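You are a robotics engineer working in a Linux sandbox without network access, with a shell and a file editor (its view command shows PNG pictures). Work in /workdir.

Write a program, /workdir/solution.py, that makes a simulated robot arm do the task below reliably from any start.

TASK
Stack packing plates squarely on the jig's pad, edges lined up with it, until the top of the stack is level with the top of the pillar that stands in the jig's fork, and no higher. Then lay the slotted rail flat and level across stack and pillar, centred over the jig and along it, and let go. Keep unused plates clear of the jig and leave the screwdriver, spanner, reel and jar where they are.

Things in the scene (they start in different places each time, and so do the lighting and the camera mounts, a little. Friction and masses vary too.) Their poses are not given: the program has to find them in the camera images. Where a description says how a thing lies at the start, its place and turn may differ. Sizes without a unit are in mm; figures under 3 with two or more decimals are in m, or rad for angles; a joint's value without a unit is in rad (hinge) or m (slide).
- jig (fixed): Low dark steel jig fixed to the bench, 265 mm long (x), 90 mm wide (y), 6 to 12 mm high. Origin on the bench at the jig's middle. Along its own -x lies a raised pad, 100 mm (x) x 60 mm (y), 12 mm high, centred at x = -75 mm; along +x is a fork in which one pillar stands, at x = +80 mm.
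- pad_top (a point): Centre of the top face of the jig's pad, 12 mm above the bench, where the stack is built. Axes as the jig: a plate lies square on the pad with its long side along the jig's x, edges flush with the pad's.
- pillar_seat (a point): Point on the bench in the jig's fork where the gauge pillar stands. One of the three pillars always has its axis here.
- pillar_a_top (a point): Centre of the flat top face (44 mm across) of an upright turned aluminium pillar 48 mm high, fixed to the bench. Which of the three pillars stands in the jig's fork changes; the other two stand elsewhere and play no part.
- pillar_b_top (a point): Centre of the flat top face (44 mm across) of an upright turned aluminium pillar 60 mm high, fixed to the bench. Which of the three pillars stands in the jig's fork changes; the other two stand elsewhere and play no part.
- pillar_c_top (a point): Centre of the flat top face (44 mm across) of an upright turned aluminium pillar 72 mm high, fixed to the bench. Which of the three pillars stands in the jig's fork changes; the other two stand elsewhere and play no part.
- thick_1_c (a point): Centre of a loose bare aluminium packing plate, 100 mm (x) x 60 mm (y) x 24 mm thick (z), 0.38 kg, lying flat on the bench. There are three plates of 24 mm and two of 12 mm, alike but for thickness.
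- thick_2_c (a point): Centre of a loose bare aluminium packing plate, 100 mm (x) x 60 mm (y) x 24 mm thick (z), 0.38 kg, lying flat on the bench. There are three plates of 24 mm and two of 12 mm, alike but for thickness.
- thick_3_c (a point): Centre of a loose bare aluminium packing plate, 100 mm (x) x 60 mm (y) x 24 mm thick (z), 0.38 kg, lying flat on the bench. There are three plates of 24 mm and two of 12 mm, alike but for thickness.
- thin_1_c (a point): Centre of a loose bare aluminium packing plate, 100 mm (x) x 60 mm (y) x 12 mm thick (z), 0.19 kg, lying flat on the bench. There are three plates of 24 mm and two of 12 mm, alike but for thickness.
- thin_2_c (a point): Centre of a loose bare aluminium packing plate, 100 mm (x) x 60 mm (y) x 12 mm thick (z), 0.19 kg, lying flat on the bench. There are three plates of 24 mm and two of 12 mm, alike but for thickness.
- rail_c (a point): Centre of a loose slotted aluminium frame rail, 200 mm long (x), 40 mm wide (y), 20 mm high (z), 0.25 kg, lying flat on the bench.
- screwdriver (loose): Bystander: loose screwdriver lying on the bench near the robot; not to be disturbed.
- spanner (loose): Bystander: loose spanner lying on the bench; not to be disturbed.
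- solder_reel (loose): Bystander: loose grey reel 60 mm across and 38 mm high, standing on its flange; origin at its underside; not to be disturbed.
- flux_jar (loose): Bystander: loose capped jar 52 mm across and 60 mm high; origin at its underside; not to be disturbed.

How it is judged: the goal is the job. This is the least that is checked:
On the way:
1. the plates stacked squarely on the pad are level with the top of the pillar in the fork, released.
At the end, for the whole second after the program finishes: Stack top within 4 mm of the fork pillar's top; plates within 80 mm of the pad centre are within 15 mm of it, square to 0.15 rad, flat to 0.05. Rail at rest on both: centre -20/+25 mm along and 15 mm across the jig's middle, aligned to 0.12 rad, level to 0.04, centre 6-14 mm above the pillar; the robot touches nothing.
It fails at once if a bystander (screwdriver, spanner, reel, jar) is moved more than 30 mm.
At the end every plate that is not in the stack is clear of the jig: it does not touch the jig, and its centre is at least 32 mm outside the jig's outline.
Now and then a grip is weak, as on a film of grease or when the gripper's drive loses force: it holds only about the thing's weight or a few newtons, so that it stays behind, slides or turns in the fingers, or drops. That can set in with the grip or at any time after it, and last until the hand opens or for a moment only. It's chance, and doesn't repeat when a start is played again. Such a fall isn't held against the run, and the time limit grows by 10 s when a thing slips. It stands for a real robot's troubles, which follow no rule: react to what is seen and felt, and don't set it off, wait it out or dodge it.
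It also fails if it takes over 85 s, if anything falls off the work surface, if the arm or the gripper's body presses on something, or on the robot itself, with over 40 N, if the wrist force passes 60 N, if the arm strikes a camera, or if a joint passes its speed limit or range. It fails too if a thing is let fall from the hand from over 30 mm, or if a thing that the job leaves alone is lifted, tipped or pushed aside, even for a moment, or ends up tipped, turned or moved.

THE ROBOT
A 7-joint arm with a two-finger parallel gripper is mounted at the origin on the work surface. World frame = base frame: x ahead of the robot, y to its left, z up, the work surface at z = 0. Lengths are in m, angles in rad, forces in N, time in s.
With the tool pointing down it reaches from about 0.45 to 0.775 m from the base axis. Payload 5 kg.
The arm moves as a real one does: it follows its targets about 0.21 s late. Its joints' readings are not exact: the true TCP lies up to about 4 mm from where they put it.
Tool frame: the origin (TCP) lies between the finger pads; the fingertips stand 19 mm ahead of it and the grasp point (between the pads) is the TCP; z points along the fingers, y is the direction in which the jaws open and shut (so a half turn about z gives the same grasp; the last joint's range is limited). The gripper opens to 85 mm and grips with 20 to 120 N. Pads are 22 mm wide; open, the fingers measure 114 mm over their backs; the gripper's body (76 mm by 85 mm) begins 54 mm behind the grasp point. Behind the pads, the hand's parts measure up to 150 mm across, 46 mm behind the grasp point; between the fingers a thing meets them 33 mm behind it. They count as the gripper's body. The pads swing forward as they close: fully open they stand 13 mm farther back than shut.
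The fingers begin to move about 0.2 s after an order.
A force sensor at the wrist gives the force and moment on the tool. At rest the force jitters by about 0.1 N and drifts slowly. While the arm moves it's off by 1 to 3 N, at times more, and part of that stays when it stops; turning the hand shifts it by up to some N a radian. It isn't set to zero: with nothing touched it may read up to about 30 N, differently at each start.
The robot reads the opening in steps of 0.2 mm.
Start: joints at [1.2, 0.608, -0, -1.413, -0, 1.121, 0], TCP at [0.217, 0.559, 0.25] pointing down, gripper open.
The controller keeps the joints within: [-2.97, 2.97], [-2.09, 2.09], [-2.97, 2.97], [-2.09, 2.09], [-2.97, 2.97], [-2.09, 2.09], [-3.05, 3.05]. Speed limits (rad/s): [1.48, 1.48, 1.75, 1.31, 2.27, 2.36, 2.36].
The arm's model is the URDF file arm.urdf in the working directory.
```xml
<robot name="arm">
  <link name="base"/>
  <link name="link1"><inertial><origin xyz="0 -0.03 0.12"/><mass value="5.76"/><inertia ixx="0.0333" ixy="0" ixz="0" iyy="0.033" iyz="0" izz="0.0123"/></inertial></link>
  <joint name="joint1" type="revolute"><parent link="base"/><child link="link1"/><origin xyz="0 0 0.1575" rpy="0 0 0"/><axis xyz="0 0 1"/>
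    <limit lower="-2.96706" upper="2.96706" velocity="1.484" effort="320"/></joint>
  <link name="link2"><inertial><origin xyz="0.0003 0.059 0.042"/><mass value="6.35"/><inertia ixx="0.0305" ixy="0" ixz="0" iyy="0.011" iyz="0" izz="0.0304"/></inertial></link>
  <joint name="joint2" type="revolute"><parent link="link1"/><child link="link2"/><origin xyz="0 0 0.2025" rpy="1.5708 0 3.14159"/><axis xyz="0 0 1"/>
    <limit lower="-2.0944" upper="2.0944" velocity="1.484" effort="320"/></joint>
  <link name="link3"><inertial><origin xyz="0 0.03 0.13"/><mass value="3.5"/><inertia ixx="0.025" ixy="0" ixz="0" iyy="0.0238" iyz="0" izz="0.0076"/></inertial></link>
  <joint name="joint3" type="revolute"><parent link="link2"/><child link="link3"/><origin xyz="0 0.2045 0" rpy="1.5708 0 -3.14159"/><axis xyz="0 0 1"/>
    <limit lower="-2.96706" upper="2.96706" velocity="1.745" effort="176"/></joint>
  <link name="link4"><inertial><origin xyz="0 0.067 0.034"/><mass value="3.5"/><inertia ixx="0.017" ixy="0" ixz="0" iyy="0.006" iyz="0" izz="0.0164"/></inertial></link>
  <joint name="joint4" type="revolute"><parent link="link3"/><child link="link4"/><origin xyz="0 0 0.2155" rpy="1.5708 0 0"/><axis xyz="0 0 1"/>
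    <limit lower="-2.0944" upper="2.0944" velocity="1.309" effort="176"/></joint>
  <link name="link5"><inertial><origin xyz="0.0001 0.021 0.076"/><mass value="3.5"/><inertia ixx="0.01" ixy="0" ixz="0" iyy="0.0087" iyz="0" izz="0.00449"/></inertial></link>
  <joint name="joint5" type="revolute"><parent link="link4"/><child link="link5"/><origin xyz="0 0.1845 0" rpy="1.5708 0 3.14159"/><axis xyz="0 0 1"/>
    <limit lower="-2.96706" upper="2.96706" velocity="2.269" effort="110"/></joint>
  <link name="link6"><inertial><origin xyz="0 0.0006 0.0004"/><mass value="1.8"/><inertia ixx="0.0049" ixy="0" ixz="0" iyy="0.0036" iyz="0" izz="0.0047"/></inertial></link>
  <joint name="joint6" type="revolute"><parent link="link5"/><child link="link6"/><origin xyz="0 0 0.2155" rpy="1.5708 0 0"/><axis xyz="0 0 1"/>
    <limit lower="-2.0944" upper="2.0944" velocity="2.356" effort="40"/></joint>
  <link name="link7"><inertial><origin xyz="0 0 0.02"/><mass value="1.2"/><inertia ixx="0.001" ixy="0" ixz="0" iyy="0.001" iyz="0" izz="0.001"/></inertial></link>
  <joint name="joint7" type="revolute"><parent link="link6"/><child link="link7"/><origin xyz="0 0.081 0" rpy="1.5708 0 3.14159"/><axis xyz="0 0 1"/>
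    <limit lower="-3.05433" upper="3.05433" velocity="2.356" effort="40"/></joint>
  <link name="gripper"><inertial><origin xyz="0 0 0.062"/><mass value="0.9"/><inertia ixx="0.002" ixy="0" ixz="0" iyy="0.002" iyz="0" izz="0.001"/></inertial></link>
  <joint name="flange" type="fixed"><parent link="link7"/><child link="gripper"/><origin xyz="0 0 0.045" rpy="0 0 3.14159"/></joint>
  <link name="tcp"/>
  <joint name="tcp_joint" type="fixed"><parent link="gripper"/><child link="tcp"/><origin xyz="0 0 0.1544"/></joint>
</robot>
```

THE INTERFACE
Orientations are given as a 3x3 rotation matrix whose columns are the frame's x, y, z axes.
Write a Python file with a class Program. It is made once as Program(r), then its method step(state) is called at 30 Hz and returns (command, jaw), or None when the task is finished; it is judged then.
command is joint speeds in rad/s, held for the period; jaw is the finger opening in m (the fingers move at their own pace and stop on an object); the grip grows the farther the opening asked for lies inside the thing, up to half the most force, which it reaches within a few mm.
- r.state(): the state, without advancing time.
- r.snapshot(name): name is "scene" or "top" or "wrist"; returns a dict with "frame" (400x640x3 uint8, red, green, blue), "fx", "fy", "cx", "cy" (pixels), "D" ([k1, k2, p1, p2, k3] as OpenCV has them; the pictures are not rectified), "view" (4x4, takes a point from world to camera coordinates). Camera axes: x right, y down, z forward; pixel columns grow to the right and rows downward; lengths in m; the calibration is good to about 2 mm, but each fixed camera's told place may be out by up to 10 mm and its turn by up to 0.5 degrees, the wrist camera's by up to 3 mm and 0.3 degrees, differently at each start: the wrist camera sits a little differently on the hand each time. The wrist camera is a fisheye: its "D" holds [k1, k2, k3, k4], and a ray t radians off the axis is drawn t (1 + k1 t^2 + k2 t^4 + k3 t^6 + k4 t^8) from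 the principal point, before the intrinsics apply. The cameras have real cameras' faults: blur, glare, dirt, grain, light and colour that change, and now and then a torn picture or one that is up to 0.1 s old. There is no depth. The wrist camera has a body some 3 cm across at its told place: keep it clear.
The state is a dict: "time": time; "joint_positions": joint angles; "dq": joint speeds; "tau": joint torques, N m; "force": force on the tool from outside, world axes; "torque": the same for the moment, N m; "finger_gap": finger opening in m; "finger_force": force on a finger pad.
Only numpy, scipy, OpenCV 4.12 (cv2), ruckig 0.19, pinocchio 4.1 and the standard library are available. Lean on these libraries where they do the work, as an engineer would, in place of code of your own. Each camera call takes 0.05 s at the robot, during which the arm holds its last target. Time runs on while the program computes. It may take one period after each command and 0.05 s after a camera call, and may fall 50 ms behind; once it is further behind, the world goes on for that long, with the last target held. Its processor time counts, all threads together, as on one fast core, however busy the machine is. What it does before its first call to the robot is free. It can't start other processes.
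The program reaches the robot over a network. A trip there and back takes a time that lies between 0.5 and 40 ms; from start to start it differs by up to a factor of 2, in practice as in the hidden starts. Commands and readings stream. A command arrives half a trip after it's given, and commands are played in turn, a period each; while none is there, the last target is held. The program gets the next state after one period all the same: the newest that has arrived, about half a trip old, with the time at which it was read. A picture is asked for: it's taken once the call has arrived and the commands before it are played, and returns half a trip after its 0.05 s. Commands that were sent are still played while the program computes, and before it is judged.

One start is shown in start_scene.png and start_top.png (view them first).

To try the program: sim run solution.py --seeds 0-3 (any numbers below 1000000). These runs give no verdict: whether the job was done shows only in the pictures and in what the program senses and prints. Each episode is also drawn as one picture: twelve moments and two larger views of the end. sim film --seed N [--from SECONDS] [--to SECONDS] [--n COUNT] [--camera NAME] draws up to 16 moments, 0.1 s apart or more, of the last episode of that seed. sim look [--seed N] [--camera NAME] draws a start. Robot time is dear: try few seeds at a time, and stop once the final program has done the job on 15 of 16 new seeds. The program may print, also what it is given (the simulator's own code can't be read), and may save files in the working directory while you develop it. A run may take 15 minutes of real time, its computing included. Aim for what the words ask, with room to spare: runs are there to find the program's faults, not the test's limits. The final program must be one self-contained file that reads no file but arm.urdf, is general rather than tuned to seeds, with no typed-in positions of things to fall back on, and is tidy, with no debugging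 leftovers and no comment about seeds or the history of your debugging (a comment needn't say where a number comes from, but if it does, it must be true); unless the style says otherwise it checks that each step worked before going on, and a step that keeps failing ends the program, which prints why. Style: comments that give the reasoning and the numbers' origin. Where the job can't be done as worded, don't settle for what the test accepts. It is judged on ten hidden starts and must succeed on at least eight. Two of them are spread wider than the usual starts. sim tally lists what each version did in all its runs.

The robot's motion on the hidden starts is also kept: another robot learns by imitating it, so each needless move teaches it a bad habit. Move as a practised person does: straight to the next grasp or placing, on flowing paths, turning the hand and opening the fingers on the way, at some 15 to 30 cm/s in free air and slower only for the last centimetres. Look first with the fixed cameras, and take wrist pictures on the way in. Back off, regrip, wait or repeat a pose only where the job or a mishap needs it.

```bash
cd /workdir; ls -la; sim --help; nproc; python3 -V
```

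View /workdir/start_scene.png

View /workdir/start_top.png

```text
total 648
drwxr-xr-x  3 agent agent   4096 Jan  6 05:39 .
drwxr-xr-x 23 root  root    4096 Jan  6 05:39 ..
-rw-r--r--  1 agent agent   3293 Jan  1  1970 arm.urdf
drwxr-xr-x  2 agent agent   4096 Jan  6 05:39 pics
-rw-r--r--  1 agent agent 329794 Jan  1  1970 start_scene.png
-rw-r--r--  1 agent agent 314034 Jan  1  1970 start_top.png
usage: sim [-h] {run,look,film,tally} ...

positional arguments:
  {run,look,film,tally}

options:
  -h, --help            show this help message and exit
4
Python 3.13.15
```

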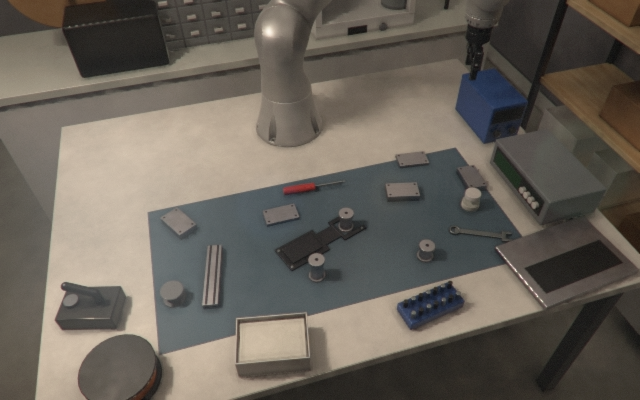

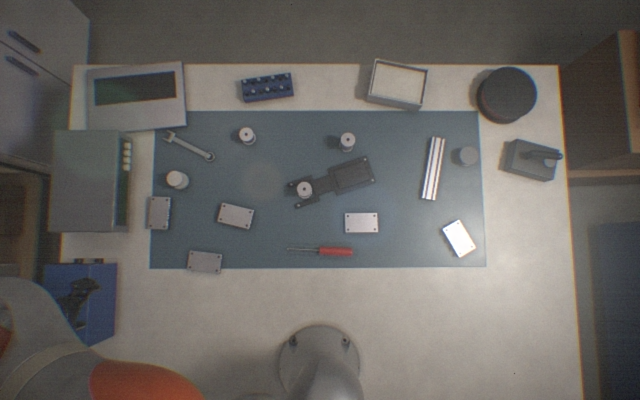

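```bash
cd /workdir; for c in run look film tally; do sim $c --help; done; ls pics; cat arm.urdf | head -5; pip list 2>/dev/null
```

```text
usage: sim run [-h] [--seeds SEEDS] [--film] program

positional arguments:
  program

options:
  -h, --help     show this help message and exit
  --seeds SEEDS
  --film
usage: sim look [-h] [--seed SEED] [--camera CAMERA]

options:
  -h, --help       show this help message and exit
  --seed SEED
  --camera CAMERA
usage: sim film [-h] [--seed SEED] [--from START] [--to STOP] [--n N]
                [--camera CAMERA]

options:
  -h, --help       show this help message and exit
  --seed SEED
  --from START
  --to STOP
  --n N
  --camera CAMERA
usage: sim tally [-h] [program]

positional arguments:
  program

options:
  -h, --help  show this help message and exit
<robot name="arm">
  <link name="base"/>
  <link name="link1"><inertial><origin xyz="0 -0.03 0.12"/><mass value="5.76"/><inertia ixx="0.0333" ixy="0" ixz="0" iyy="0.033" iyz="0" izz="0.0123"/></inertial></link>
  <joint name="joint1" type="revolute"><parent link="base"/><child link="link1"/><origin xyz="0 0 0.1575" rpy="0 0 0"/><axis xyz="0 0 1"/>
    <limit lower="-2.96706" upper="2.96706" velocity="1.484" effort="320"/></joint>
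```

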